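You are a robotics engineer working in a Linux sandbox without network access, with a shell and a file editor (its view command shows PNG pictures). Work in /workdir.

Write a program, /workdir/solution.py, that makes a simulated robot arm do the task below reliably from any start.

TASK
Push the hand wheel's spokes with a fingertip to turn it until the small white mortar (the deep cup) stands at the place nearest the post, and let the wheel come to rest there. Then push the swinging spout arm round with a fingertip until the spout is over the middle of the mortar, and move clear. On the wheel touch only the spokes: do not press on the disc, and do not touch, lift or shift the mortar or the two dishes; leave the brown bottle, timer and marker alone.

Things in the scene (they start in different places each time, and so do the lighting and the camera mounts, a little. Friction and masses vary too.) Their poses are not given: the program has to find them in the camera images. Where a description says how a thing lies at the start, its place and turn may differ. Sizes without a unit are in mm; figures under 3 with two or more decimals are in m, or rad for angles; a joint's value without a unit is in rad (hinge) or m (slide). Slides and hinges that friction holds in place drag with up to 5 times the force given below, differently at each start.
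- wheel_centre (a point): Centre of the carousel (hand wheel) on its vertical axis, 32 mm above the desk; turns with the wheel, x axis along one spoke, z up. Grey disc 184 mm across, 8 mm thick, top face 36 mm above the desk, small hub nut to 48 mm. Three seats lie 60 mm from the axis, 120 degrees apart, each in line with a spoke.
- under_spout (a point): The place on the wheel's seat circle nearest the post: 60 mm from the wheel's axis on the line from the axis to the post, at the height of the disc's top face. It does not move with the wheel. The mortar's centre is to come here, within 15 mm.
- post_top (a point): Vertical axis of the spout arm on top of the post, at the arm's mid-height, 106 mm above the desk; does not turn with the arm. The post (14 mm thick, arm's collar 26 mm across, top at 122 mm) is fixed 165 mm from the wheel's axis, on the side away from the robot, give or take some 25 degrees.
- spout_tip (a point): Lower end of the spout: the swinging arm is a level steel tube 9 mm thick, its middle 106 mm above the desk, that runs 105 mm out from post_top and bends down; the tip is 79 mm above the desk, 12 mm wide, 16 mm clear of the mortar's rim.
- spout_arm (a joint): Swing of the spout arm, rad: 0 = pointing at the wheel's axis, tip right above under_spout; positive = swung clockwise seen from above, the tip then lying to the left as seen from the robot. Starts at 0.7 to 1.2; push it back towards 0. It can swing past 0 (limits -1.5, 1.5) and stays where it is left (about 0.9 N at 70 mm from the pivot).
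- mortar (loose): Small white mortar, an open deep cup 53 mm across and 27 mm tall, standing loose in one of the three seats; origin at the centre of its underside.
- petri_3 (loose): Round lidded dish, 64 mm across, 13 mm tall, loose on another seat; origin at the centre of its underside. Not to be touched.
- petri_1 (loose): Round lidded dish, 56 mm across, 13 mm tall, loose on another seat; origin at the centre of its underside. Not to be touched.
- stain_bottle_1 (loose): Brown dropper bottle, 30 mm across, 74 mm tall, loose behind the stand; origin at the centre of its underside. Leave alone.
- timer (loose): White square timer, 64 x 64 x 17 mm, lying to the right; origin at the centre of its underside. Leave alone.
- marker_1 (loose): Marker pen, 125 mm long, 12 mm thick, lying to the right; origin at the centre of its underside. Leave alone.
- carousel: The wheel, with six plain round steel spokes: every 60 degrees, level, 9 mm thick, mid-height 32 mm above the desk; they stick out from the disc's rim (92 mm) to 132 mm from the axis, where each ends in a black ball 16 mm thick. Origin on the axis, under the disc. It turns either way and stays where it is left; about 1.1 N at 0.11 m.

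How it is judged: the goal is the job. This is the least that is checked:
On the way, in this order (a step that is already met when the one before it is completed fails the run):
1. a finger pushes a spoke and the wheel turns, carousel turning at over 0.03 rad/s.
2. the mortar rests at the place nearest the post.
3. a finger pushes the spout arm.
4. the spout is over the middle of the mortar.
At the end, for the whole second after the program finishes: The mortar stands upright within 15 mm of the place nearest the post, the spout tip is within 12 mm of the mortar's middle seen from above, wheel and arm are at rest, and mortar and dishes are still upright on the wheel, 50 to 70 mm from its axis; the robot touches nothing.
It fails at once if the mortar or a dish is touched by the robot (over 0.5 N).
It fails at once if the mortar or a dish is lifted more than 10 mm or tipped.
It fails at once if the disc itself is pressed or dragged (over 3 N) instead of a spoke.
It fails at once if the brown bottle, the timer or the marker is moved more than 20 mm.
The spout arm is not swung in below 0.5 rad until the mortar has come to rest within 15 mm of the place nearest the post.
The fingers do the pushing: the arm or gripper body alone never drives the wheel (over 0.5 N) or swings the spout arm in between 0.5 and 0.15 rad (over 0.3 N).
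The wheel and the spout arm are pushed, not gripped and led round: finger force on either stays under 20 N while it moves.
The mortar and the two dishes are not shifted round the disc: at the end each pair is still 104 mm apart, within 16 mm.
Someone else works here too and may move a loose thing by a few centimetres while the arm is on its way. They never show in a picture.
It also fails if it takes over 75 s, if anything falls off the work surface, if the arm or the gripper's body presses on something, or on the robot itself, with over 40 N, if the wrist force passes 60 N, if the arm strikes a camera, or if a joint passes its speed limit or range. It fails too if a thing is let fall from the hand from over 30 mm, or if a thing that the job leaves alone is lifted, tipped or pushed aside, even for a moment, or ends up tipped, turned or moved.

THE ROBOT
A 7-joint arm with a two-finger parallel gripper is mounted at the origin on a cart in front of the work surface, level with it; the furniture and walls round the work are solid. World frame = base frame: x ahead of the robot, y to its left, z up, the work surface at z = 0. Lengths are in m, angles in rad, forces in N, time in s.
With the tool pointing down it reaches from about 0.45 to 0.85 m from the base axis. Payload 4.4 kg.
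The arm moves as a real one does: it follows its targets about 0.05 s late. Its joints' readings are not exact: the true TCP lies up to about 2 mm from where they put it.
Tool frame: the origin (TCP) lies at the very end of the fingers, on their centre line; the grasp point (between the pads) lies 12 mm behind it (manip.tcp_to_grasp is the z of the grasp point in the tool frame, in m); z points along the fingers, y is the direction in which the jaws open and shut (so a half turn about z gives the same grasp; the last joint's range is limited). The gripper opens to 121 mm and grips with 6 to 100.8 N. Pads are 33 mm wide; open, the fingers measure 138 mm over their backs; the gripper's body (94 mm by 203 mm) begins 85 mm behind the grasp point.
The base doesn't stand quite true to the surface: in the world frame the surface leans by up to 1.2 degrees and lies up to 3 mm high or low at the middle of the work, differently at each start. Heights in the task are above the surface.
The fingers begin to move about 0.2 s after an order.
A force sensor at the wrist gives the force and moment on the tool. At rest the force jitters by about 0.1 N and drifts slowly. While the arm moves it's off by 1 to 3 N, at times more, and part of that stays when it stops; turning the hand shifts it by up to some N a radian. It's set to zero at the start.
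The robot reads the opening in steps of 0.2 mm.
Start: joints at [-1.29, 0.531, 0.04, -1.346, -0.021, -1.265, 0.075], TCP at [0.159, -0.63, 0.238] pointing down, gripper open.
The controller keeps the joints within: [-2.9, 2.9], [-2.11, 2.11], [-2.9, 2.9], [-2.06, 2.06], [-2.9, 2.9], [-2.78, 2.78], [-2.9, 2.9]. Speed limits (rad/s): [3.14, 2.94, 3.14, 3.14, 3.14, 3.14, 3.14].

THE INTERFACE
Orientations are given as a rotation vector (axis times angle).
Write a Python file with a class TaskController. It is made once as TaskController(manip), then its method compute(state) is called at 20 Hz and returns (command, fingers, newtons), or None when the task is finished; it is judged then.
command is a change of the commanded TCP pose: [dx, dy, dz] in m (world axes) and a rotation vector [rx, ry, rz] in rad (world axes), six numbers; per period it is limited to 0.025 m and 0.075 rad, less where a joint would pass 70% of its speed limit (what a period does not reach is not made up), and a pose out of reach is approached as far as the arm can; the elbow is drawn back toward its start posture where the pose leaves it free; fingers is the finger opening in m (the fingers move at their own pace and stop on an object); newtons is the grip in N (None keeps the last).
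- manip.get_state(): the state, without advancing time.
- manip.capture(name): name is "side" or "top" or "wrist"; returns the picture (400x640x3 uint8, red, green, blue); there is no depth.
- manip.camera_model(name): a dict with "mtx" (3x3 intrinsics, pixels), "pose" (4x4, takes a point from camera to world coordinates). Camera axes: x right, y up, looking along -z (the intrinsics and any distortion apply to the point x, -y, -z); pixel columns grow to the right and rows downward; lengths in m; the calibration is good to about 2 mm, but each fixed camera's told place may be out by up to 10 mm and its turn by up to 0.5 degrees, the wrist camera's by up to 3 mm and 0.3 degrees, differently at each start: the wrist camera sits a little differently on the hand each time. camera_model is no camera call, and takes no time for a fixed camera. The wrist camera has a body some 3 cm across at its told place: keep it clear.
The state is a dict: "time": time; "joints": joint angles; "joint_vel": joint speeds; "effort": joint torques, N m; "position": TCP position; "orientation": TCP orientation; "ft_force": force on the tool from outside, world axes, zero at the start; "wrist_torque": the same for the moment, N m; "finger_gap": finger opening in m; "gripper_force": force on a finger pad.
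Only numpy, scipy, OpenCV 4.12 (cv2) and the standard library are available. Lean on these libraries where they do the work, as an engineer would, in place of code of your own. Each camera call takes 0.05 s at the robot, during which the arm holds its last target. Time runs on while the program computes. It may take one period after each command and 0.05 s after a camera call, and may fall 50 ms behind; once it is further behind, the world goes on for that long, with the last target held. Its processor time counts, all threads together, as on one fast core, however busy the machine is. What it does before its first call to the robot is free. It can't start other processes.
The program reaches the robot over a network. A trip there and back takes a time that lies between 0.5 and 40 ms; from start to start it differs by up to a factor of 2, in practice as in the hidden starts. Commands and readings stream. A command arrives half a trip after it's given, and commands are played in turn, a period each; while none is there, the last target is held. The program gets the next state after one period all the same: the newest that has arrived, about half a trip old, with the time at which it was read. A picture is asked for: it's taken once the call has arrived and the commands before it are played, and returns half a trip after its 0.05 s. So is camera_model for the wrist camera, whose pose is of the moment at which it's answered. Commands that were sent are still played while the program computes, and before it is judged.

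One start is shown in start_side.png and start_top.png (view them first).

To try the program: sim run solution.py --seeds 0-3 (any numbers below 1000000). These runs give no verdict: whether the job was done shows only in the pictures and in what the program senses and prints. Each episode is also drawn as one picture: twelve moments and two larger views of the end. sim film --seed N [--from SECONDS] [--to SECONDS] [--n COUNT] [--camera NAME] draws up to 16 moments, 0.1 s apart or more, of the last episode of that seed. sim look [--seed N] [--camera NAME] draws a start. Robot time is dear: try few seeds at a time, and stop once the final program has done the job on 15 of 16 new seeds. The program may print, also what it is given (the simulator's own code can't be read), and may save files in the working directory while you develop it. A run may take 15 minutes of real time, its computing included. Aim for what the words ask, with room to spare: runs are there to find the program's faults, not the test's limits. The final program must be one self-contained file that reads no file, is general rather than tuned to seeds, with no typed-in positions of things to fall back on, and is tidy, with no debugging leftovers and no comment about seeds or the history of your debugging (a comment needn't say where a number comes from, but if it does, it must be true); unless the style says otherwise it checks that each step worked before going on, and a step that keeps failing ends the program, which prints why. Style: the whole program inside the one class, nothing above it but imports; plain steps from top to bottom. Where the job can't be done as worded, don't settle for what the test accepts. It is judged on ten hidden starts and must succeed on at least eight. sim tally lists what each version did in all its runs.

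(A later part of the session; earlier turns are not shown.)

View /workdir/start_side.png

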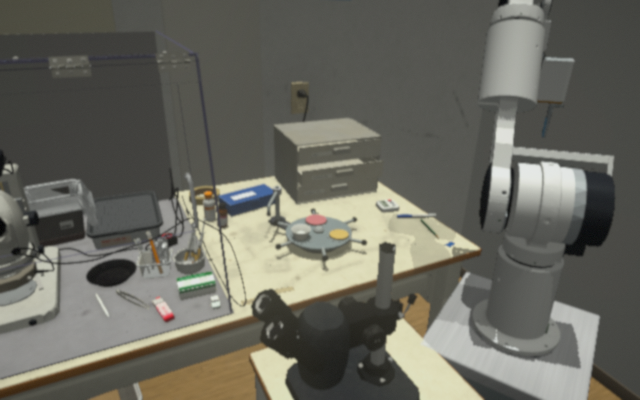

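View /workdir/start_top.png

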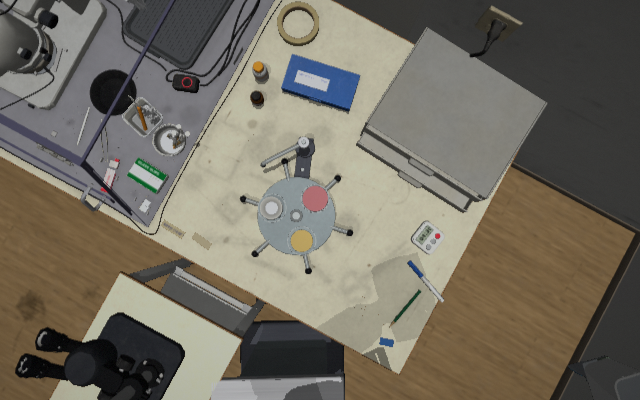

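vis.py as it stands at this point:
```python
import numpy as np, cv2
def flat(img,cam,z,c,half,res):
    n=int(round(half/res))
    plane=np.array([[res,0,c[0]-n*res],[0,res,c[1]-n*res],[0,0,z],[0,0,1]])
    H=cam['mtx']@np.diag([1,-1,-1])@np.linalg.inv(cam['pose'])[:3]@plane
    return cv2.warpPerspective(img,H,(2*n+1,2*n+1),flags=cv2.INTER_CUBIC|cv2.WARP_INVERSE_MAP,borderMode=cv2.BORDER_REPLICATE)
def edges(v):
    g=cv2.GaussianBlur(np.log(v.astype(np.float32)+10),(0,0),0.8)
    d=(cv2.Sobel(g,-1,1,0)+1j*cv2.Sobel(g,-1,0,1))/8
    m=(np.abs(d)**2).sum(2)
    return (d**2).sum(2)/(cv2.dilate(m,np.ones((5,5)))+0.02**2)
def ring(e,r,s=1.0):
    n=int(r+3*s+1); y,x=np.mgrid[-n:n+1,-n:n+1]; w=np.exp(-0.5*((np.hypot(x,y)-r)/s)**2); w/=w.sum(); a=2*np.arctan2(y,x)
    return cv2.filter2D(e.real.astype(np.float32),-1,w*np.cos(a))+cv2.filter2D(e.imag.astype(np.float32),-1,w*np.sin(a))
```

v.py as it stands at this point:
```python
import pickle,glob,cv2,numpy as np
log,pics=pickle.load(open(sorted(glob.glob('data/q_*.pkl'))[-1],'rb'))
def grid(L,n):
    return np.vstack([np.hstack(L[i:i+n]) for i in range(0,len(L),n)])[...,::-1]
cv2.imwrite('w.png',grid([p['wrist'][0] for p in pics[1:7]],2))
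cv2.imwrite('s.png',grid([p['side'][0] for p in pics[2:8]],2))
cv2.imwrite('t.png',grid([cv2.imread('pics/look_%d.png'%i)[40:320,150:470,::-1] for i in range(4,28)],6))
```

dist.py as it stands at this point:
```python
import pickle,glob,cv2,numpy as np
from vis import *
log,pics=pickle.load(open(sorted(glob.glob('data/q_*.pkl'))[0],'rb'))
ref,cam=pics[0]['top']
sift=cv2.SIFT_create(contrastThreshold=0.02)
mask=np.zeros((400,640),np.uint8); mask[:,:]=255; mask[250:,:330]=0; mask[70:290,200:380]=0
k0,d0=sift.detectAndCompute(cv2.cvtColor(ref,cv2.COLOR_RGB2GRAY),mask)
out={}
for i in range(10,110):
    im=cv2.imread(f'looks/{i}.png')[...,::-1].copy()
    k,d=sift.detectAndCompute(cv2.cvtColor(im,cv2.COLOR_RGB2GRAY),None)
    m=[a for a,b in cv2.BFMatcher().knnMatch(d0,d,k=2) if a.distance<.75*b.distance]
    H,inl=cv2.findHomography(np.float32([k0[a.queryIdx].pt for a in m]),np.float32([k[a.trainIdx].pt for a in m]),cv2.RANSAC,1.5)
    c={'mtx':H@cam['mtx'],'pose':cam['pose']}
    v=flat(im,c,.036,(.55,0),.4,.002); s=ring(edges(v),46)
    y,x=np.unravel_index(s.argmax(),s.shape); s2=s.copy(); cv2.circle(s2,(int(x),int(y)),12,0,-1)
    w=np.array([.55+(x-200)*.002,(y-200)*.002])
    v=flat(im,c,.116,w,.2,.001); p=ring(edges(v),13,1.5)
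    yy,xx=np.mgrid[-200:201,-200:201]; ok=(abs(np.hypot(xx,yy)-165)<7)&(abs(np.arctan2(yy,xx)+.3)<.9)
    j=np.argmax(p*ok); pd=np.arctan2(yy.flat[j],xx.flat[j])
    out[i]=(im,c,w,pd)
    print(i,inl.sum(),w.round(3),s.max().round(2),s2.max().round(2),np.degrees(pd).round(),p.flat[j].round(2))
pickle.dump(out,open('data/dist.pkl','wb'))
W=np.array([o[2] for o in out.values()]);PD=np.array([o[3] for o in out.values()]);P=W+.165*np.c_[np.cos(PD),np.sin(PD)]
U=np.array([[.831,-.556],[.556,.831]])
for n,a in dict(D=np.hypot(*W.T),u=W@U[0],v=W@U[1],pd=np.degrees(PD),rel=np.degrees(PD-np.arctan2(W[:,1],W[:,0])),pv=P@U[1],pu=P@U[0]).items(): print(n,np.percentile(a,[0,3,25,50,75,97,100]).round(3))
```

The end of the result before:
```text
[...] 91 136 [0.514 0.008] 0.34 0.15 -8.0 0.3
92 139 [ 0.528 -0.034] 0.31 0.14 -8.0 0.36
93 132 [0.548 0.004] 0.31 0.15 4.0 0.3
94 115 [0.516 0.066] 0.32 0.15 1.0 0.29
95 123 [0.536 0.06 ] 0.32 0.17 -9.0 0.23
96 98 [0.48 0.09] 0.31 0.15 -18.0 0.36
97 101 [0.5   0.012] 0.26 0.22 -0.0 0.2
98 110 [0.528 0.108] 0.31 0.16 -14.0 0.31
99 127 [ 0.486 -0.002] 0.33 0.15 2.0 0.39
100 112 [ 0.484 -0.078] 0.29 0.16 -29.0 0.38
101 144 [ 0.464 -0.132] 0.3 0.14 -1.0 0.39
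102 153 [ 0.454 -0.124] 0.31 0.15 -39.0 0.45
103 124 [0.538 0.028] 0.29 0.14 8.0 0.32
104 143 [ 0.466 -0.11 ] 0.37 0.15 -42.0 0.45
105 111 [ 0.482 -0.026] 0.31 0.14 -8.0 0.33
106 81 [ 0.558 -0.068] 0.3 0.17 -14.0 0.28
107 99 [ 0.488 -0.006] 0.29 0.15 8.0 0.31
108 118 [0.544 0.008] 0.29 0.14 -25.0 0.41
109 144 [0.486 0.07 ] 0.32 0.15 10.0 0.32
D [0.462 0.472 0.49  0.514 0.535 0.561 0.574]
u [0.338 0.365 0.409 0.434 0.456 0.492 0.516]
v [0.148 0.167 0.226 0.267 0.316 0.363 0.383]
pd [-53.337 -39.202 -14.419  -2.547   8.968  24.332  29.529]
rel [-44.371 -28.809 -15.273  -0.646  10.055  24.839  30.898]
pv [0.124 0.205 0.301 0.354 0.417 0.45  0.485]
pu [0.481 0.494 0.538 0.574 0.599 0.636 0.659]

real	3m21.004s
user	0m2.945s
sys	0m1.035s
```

```bash
cd /workdir; cat > k3.py <<'E'
exec(open('k2.py').read().split('p=pics[0]')[0])
U=np.array([[.831,-.556],[.556,.831]])
def at(c,uv,z):
    o,d=ray(c,uv); p=o+d*(z-o[2])/d[2]; return p.round(3),(U@p[:2]).round(3)
for t,z in [((97,228),.526),((222,0),.526),((207,325),.005),((392,8),.005)]: print(t,at(pics[0]['top'][1],np.array(t)/1.5,z))
for t in [(0,203),(205,303)]: print(at(pics[3]['wrist'][1],t,0.003))
for t in [(52,178),(110,0)]: print(at(pics[1]['wrist'][1],t,0.003))
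print('drawer',[at(pics[2]['wrist'][1],t,z) for t,z in [((497,121),0),((466,300),0),((520,121),.148),((497,300),.148),((483,250),.12),((610,125),.205),((567,300),.205)]])
cv2.imwrite('a.png',np.vstack([cv2.resize(pics[2]['wrist'][0][100:320,400:640,::-1],None,fx=4,fy=4,interpolation=cv2.INTER_CUBIC),cv2.resize(pics[3]['wrist'][0][180:320,0:240,::-1],None,fx=4,fy=4,interpolation=cv2.INTER_CUBIC)]))
from vis import *
L=[]
for z in (0.003,0.036,.106,.116):
  L.append(np.hstack([flat(p['wrist'][0],p['wrist'][1],z,(.60,-.07),.22,.001) for p in pics[1:4]]+[flat(pics[0]['top'][0],pics[0]['top'][1],z,(.60,-.07),.22,.001)]))
cv2.imwrite('b.png',np.vstack(L)[...,::-1])
E
python3 k3.py
```

View /workdir/a.png

View /workdir/b.png

```text
(97, 228) (array([0.627, 0.253, 0.526]), array([0.38 , 0.559]))
(222, 0) (array([0.849, 0.127, 0.526]), array([0.635, 0.577]))
(207, 325) (array([0.515, 0.311, 0.005]), array([0.255, 0.545]))
(392, 8) (array([1.008, 0.012, 0.005]), array([0.831, 0.571]))
(array([0.997, 0.015, 0.003]), array([0.82 , 0.567]))
(array([0.729, 0.176, 0.003]), array([0.508, 0.552]))
(array([0.522, 0.301, 0.003]), array([0.267, 0.54 ]))
(array([0.739, 0.165, 0.003]), array([0.522, 0.548]))
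drawer [(array([ 0.723, -0.216,  0.   ]), array([0.721, 0.222])), (array([ 0.579, -0.434,  0.   ]), array([ 0.722, -0.039])), (array([ 0.687, -0.189,  0.148]), array([0.676, 0.225])), (array([ 0.594, -0.35 ,  0.148]), array([0.688, 0.04 ])), (array([ 0.61 , -0.306,  0.12 ]), array([0.677, 0.084])), (array([ 0.724, -0.212,  0.205]), array([0.719, 0.227])), (array([ 0.639, -0.34 ,  0.205]), array([0.72 , 0.073]))]
```

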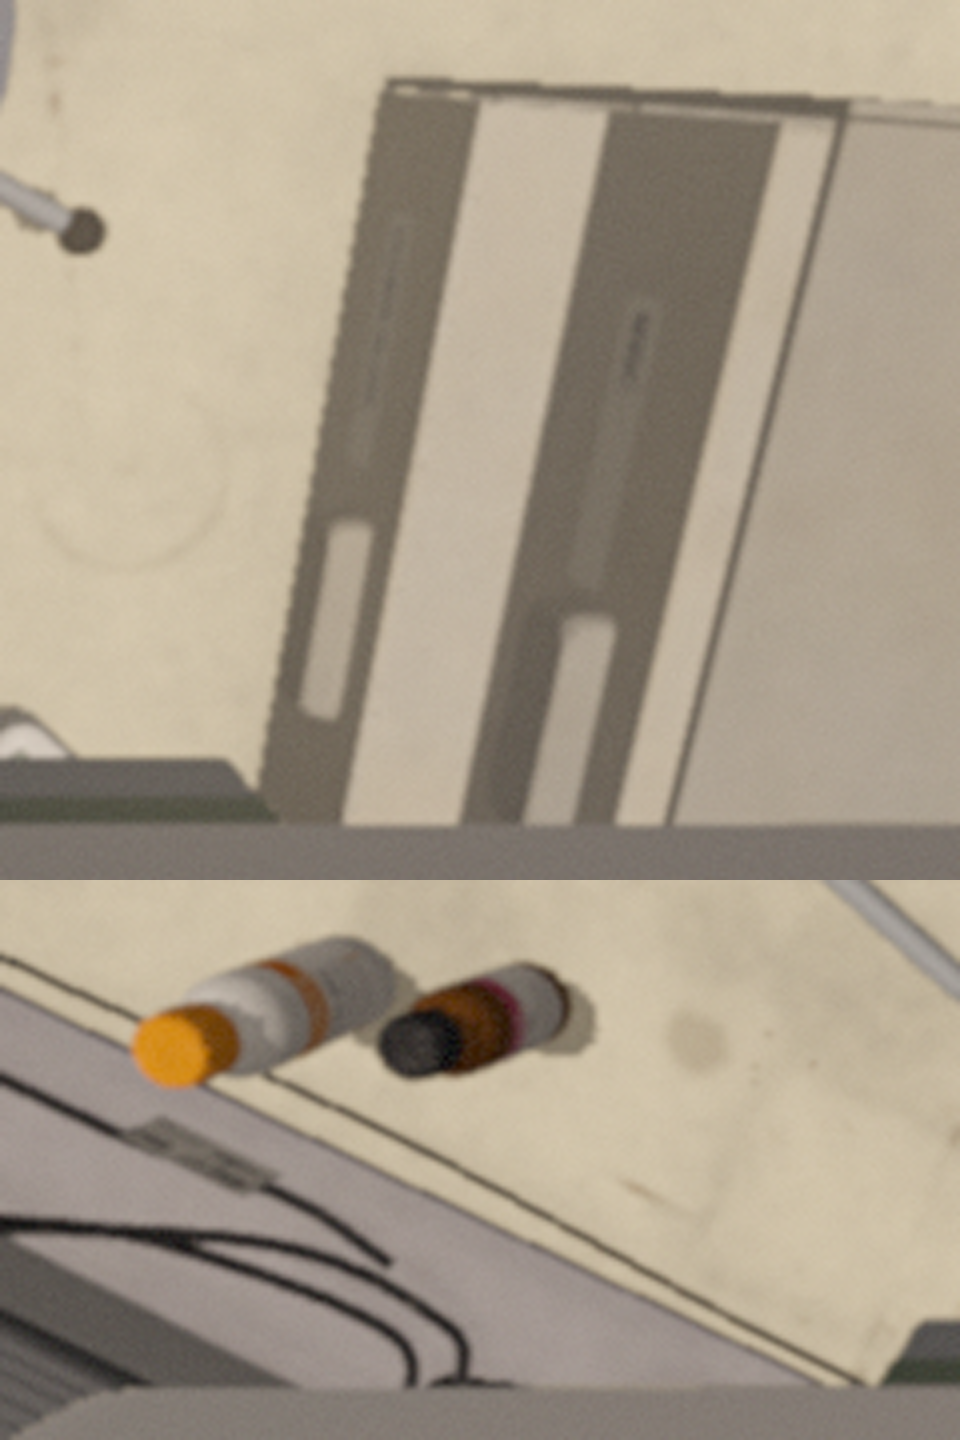

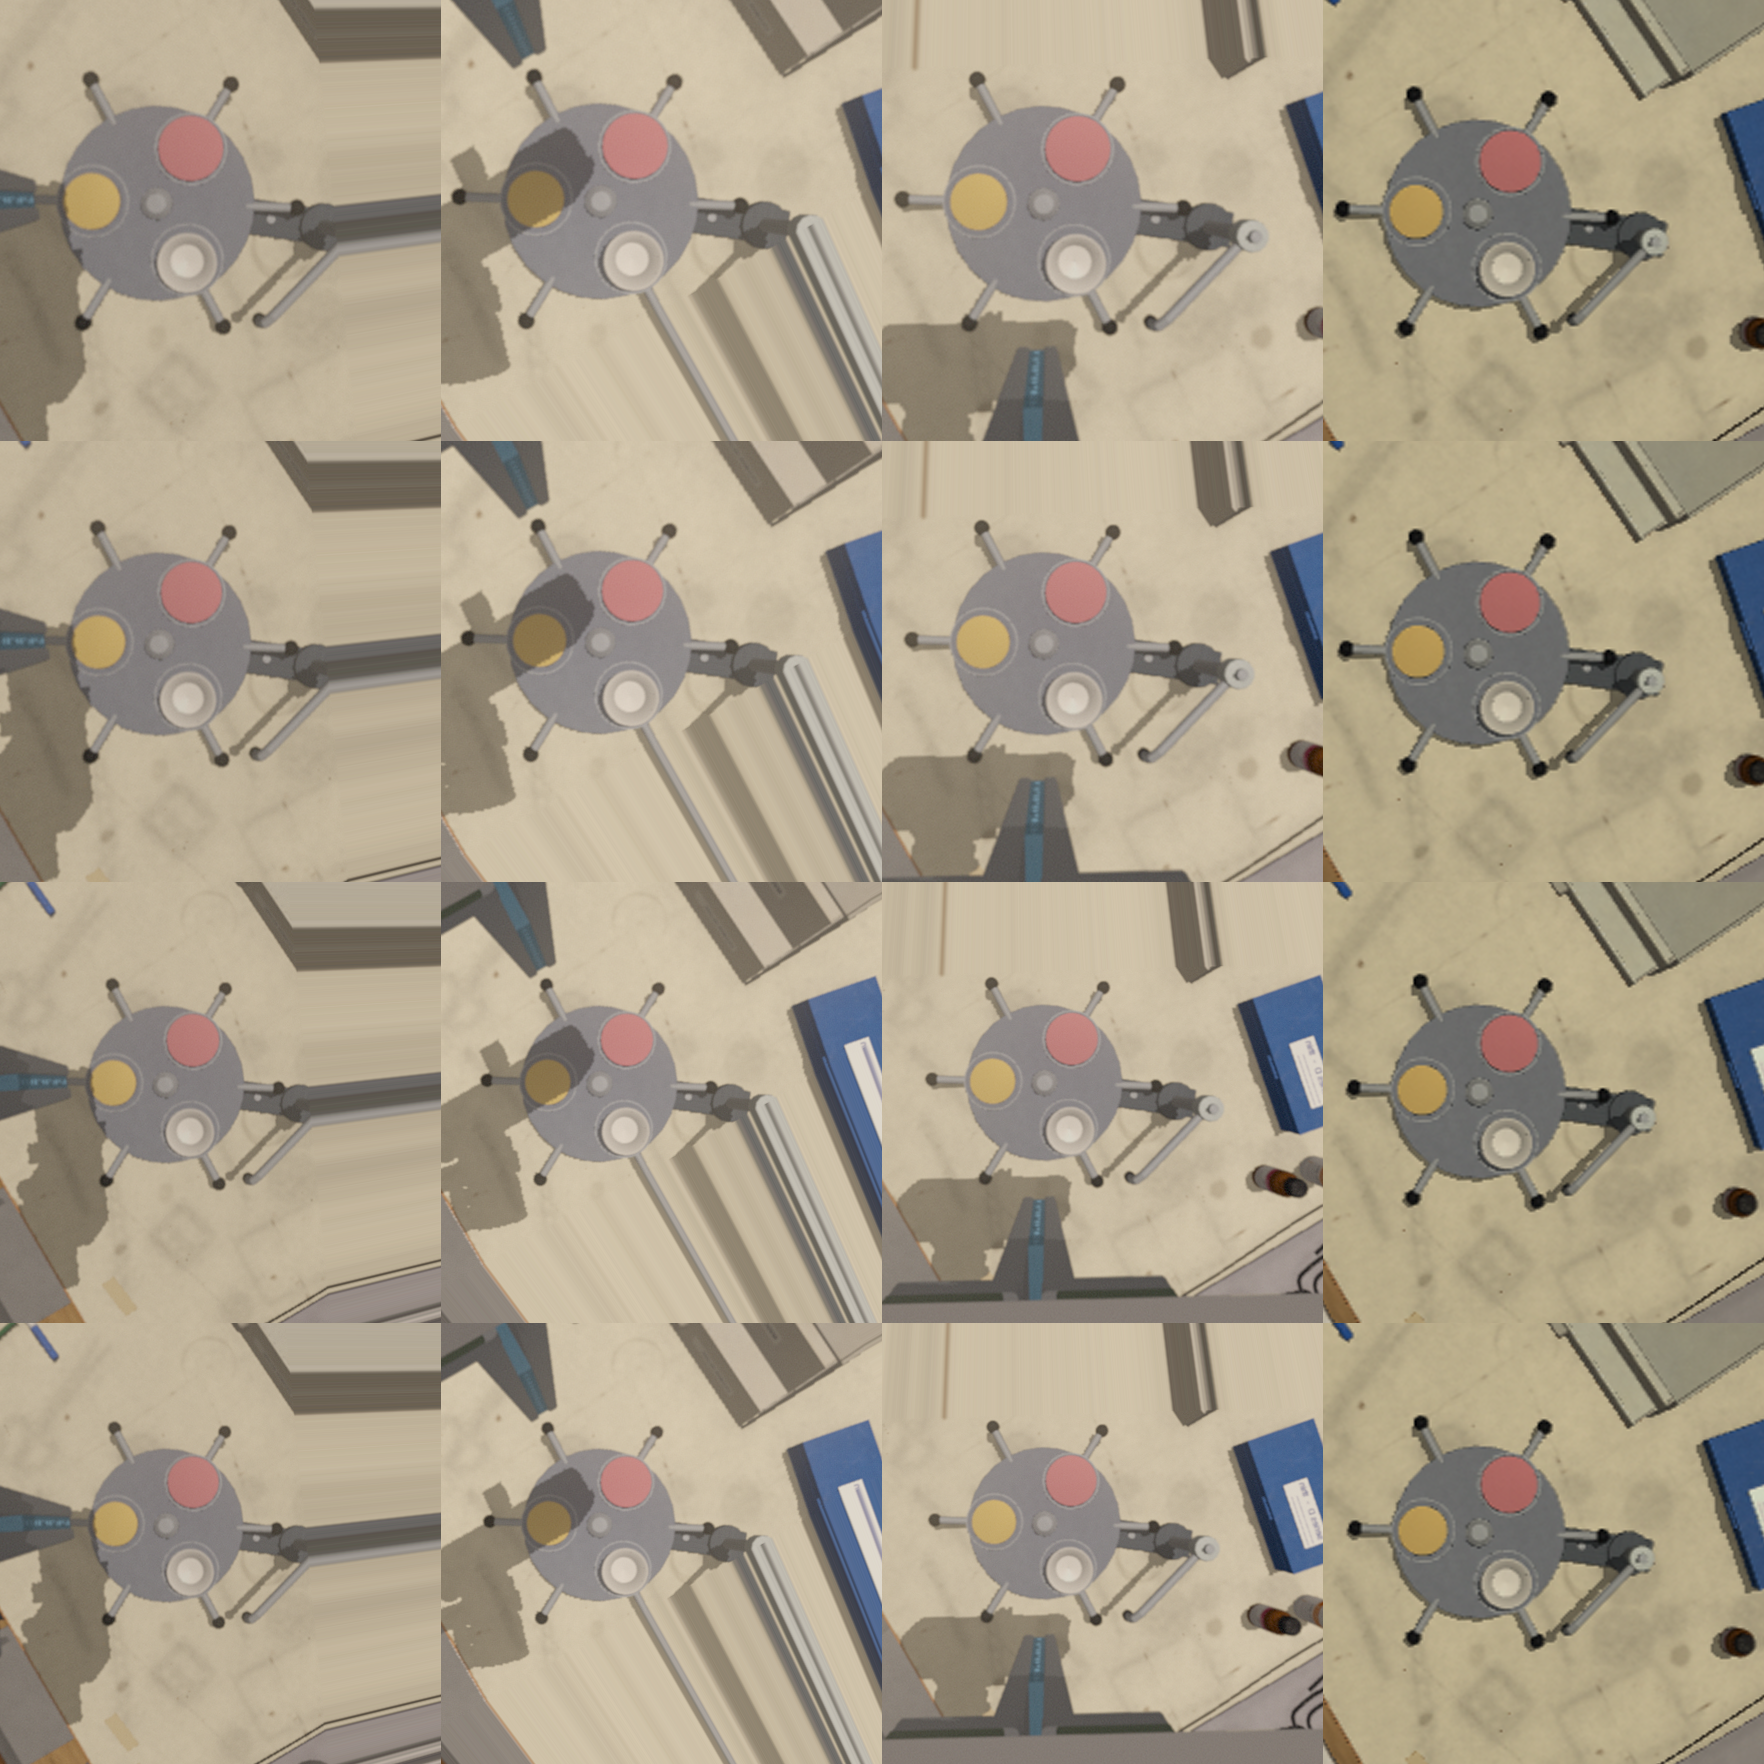

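```bash
cd /workdir; cat > per.py <<'E'
import cv2
import numpy as np
from scipy.ndimage import map_coordinates

class P:
    DISC_RADIUS, DISC_Z = 0.092, 0.036
    SPOKE_Z, BALL_CIRCLE, BALL_RADIUS = 0.032, 0.132, 0.008
    SEAT_CIRCLE = 0.060
    MORTAR_RADIUS, MORTAR_RIM_Z, DISH_Z = 0.0265, 0.063, 0.049
    POST_DISTANCE, COLLAR_RADIUS, COLLAR_Z = 0.165, 0.013, 0.116
    ARM_Z, ARM_LENGTH = 0.106, 0.105
    ROD_RADIUS = 0.0045
    SIXTH = np.pi / 3

    @staticmethod
    def unit(angle):
        return np.stack([np.cos(angle), np.sin(angle)], axis=-1)
    @staticmethod
    def bearing(v):
        return np.arctan2(v[..., 1], v[..., 0])
    @staticmethod
    def wrap(a):
        return (a + np.pi) % (2 * np.pi) - np.pi

    def plan_view(self, shot, z, middle, half, pixel=0.001):
        """Redraw a picture as seen from straight above, true to scale at height z."""
        picture, camera = shot
        n = round(half / pixel)
        corner = middle - n * pixel
        plane = np.array([[pixel, 0, corner[0]], [0, pixel, corner[1]], [0, 0, z], [0, 0, 1]])
        homography = camera["mtx"] @ np.diag([1, -1, -1]) @ np.linalg.inv(camera["pose"])[:3] @ plane
        colour = cv2.warpPerspective(picture, homography, (2 * n + 1, 2 * n + 1), borderMode=cv2.BORDER_REPLICATE,
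                                     flags=cv2.INTER_CUBIC | cv2.WARP_INVERSE_MAP)
        colour = cv2.GaussianBlur(np.log(colour.astype(np.float32) + 10), (0, 0), 0.8)
        slope = (cv2.Sobel(colour, -1, 1, 0) + 1j * cv2.Sobel(colour, -1, 0, 1)) / 8
        strongest = cv2.dilate((np.abs(slope) ** 2).sum(axis=2), np.ones((3, 3)))
        edges = (slope ** 2).sum(axis=2) / (strongest + 0.02 ** 2)
        row, column = np.indices(edges.shape)
        return {"colour": colour, "edges": edges, "pixel": pixel, "corner": corner,
                "xy": corner + pixel * np.dstack([column, row])}

    @staticmethod
    def sample(view, layer, xy):
        column, row = np.moveaxis((xy - view["corner"]) / view["pixel"], -1, 0)
        return map_coordinates(layer, [row, column], order=1)

    @staticmethod
    def circle_score(view, radius):
        r = radius / view["pixel"]
        n = int(r) + 3
        y, x = np.mgrid[-n:n + 1, -n:n + 1]
        band = np.exp(-(np.hypot(x, y) - r) ** 2)
        kernel = band / band.sum() * np.exp(2j * np.arctan2(y, x))
        edges = view["edges"]
        return cv2.filter2D(edges.real, -1, kernel.real) + cv2.filter2D(edges.imag, -1, kernel.imag)

    def bar_score(self, view, origin, angles, start, end, half_width):
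        along, across = self.unit(angles)[:, None], self.unit(angles + np.pi / 2)[:, None]
        line = origin + along * np.arange(start, end, 0.002)[:, None]
        sides = [self.sample(view, view["edges"], line + s * half_width * across) for s in (-1, 1)]
        return np.mean([-(side * np.exp(-2j * angles)[:, None]).real.mean(axis=1) for side in sides], axis=0)

    @staticmethod
    def peak(view, score, allowed=True):
        score = np.where(allowed, score, -1)
        row, column = np.unravel_index(score.argmax(), score.shape)
        near = np.s_[max(row - 1, 0):row + 2, max(column - 1, 0):column + 2]
        weight = np.clip(score[near] - 0.7 * score.max(), 1e-9, None)
        return np.average(view["xy"][near].reshape(-1, 2), axis=0, weights=weight.ravel()), score.max()

    @staticmethod
    def distance(view, point):
        return np.linalg.norm(view["xy"] - point, axis=2)

    def coarse(self, shot):
        view = self.plan_view(shot, self.DISC_Z, np.array([0.55,0]), 0.4, 0.002)
        s=self.circle_score(view, self.DISC_RADIUS)
        c,sc=self.peak(view, s)
        return c,sc,self.peak(view,s,self.distance(view,c)>.03)[1]

    def measure(self, shot, guess, rise=0.0):
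        q={}
        view = self.plan_view(shot, self.SPOKE_Z + rise, guess, 0.18)
        centre, q['disc'] = self.peak(view, self.circle_score(view, self.DISC_RADIUS), self.distance(view, guess) < 0.04)
        grey = view["colour"].mean(axis=2)
        dark = cv2.GaussianBlur(grey, (0, 0), 10) - cv2.GaussianBlur(grey, (0, 0), 3)
        ball = self.circle_score(view, self.BALL_RADIUS) * np.clip(dark / 0.3, 0, 1)
        angles = np.radians(np.arange(360))
        wide=cv2.dilate(ball,np.ones((5,5)))
        fit = self.sample(view, wide, centre + self.BALL_CIRCLE * self.unit(angles)) + self.bar_score(view, centre, angles, 0.097, 0.121, self.ROD_RADIUS)
        spokes = angles[fit.reshape(6, 60).sum(axis=0).argmax()] + self.SIXTH * np.arange(6)
        model = self.BALL_CIRCLE * self.unit(spokes)
        found = [self.peak(view, ball, self.distance(view, centre + m) < 0.007) for m in model]
        q['balls']=np.sort([s for _,s in found])
        seen = np.array([s > 0.25 for _, s in found])
        M, inl = cv2.estimateAffinePartial2D(model[seen] * 1000, np.array([p for p, _ in found])[seen] * 1000, ransacReprojThreshold=2.0)
        q['inl']=inl.sum()
        scale = np.hypot(*M[:, 0]); spokes += self.bearing(M[:, 0])
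        eye = shot[1]["pose"][:3, 3]
        centre = eye[:2] + (M[:, 2] / 1000 - eye[:2]) / scale
        q['rise'] = rise = rise + (eye[2] - self.SPOKE_Z - rise) * (1 - 1 / scale)
        if eye[2]>1: rise=0; centre=M[:,2]/1000
        # mortar
        view = self.plan_view(shot, self.DISH_Z + rise, centre, 0.11)
        tint = view["colour"] - view["colour"].mean(axis=2, keepdims=True)
        seats = centre + self.SEAT_CIRCLE * self.unit(spokes)
        tints = np.array([np.median(tint[self.distance(view, s) < 0.018], axis=0) for s in seats])
        vivid = np.linalg.norm(tints - np.median(tints, axis=0), axis=1)
        dishes = np.minimum(np.roll(vivid, 2), np.roll(vivid, -2))
        q['dish']=np.sort(dishes)[-2:]
        view = self.plan_view(shot, self.MORTAR_RIM_Z + rise, centre, 0.11)
        mortar, q['mortar'] = self.peak(view, self.circle_score(view, self.MORTAR_RADIUS), self.distance(view, seats[dishes.argmax()]) < 0.012)
        q['moff']=np.linalg.norm(mortar-seats[dishes.argmax()])
        # post
        ahead = self.bearing(centre)
        angles = ahead + np.radians(np.arange(-55, 56))
        view = self.plan_view(shot, 0.005 + rise, centre, 0.18)
        plate = self.bar_score(view, centre, angles, 0.100, 0.146, 0.017)
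        q['plate']=[self.bar_score(view, centre, angles, 0.100, 0.146, w).max() for w in (.015,.016,.017,.018,.019)]
        view = self.plan_view(shot, self.COLLAR_Z + rise, centre+0.1*self.unit(ahead), 0.2)
        off=self.wrap(self.bearing(view['xy']-centre)-ahead)
        ok=(abs(self.distance(view, centre) - self.POST_DISTANCE) < 0.007)&(abs(off)<.9)
        cs=self.circle_score(view, self.COLLAR_RADIUS)
        post, q['post'] = self.peak(view, cs, ok)
        q['post2']=self.peak(view, cs, ok&(self.distance(view,post)>.008))[1]
        q['pdist']=np.linalg.norm(post-centre)
        q['pl-post']=np.degrees(self.wrap(angles[plate.argmax()]-self.bearing(post-centre)))
        view = self.plan_view(shot, self.ARM_Z + rise, post, 0.11)
        swings = np.arange(-0.5, 1.5, 0.005)
        home = self.bearing(centre - post)
        fit = self.bar_score(view, post, home - swings, 0.02, 0.092, self.ROD_RADIUS)
        swing = swings[fit.argmax()]
        q['arm']=np.array([fit.max(), fit[abs(swings-swing)>.15].max()]); q['swing']=swing
        return dict(centre=centre,spokes=spokes,mortar=mortar,post=post,arm=home-swing,rise=rise),q
E
cat > tp.py <<'E'
from per import *
import pickle,glob,time
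np.set_printoptions(precision=3,suppress=True,linewidth=200)
p=P()
def draw(shot,m):
    im=cv2.resize(shot[0],None,fx=2,fy=2,interpolation=cv2.INTER_CUBIC);c=shot[1]
    def pr(xy,z):
        v=c['mtx']@np.diag([1,-1,-1])@(np.linalg.inv(c['pose'])@[*xy,z+m['rise'],1])[:3];return tuple(np.round(v[:2]/v[2]*2+.5).astype(int).tolist())
    for a in m['spokes']: cv2.circle(im,pr(m['centre']+.132*p.unit(a),.032),2,(0,255,0),-1)
    cv2.circle(im,pr(m['mortar'],.063),3,(255,0,255),-1);cv2.circle(im,pr(m['post'],.116),3,(255,0,0),-1)
    cv2.line(im,pr(m['post'],.106),pr(m['post']+.105*p.unit(m['arm']),.106),(255,0,0),1)
    return im,pr(m['centre']+[.03,0],.03)
if __name__=='__main__':
  log,pics=pickle.load(open(sorted(glob.glob('data/q_*.pkl'))[0],'rb'))
  t=time.process_time();m,q=p.measure(pics[3]['wrist'],np.array([.53,-.08]));print(m,q,time.process_time()-t)
  D=pickle.load(open('data/dist.pkl','rb'));Q=[];L=[];M={}
  for i,(im,c,w,pd) in D.items():
    g,s,s2=p.coarse((im,c))
    try: m,q=p.measure((im,c),g)
    except Exception as e: print(i,'fail',e); continue
    q['c']=s;q['c2']=s2;q['cr']=s2/s;q['pr']=q['post2']/q['post'];q['ar']=q['arm'][1]/q['arm'][0];q['i']=i;Q.append(q);M[i]=m
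    o,(x,y)=draw((im,c),m);o=o[y-150:y+150,x-135:x+135].copy();cv2.putText(o,str(i),(3,15),0,.5,(0,0,255));L.append(o)
  for k in Q[0]:
    a=np.array([q[k] for q in Q],float);print(k,np.percentile(a,[0,3,50,97,100],axis=0).T, [Q[j]['i'] for j in np.argsort(a)[[0,1,-2,-1]]] if a.ndim==1 else '')
  pickle.dump(M,open('data/scenes.pkl','wb'))
  L+=[0*L[0]]*(105-len(L))
  for n in range(3): cv2.imwrite(f'g{n}.png',np.vstack([np.hstack(L[i:i+7]) for i in range(35*n,35*n+35,7)])[...,::-1])
E
python3 tp.py
```

```text
{'centre': array([ 0.541, -0.088]), 'spokes': array([0.032, 1.08 , 2.127, 3.174, 4.221, 5.268]), 'mortar': array([ 0.57 , -0.036]), 'post': array([ 0.705, -0.065]), 'arm': np.float64(-3.947356402057516), 'rise': np.float64(0.0007608774767554157)} {'disc': np.float32(0.6127174), 'balls': array([0.378, 0.427, 0.479, 0.508, 0.51 , 0.531], dtype=float32), 'inl': np.uint64(6), 'rise': np.float64(0.0007608774767554157), 'dish': array([0.032, 0.254], dtype=float32), 'mortar': np.float32(0.69929826), 'moff': np.float64(0.001206011082026405), 'plate': [np.float64(0.42394468774214805), np.float64(0.4575770351792205), np.float64(0.45206917250463774), np.float64(0.5293001394724937), np.float64(0.5098694044199801)], 'post': np.float32(0.44882762), 'post2': np.float32(0.15020546), 'pdist': np.float64(0.165185632627746), 'pl-post': np.float64(0.8264770872158856), 'arm': array([0.688, 0.304]), 'swing': np.float64(0.9450000000000012)} 0.18467592200000005
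disc [0.345 0.361 0.428 0.496 0.512] [36, 107, 78, 76]
balls [[0.028 0.176 0.426 0.539 0.583]
 [0.381 0.407 0.455 0.569 0.615]
 [0.423 0.433 0.473 0.581 0.625]
 [0.423 0.439 0.493 0.598 0.631]
 [0.429 0.455 0.517 0.635 0.654]
 [0.437 0.473 0.553 0.674 0.696]] 
inl [3. 4. 6. 6. 6.] [36, 27, 108, 109]
rise [-0.037 -0.009 -0.002  0.008  0.038] [36, 69, 32, 30]
dish [[0.002 0.007 0.036 0.056 0.062]
 [0.265 0.297 0.359 0.4   0.407]] 
mortar [0.15  0.229 0.621 0.705 0.736] [93, 74, 44, 56]
moff [0.    0.    0.001 0.011 0.012] [79, 66, 93, 15]
plate [[0.267 0.291 0.383 0.516 0.551]
 [0.295 0.328 0.415 0.595 0.648]
 [0.357 0.379 0.473 0.624 0.671]
 [0.359 0.416 0.617 0.797 0.947]
 [0.333 0.399 0.588 0.781 0.8  ]] 
post [0.317 0.35  0.495 0.64  0.66 ] [32, 95, 66, 52]
post2 [0.136 0.148 0.212 0.337 0.367] [88, 41, 98, 22]
pdist [0.164 0.165 0.166 0.169 0.17 ] [22, 69, 71, 30]
pl-post [-1.597 -1.03   0.344  1.598  1.809] [18, 42, 63, 44]
arm [[0.385 0.411 0.513 0.686 0.762]
 [0.143 0.173 0.262 0.413 0.466]] 
swing [0.7   0.73  0.953 1.19  1.23 ] [73, 96, 12, 100]
c [0.341 0.371 0.426 0.491 0.542] [73, 97, 89, 78]
c2 [0.169 0.172 0.185 0.219 0.238] [81, 108, 79, 88]
cr [0.328 0.381 0.437 0.556 0.583] [78, 71, 97, 75]
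pr [0.24  0.296 0.416 0.78  0.859] [88, 49, 97, 95]
ar [0.252 0.313 0.505 0.756 0.883] [67, 45, 68, 109]
i [ 10.    12.97  59.5  106.03 109.  ] [10, 11, 108, 109]
```

View /workdir/g0.png

View /workdir/g2.png

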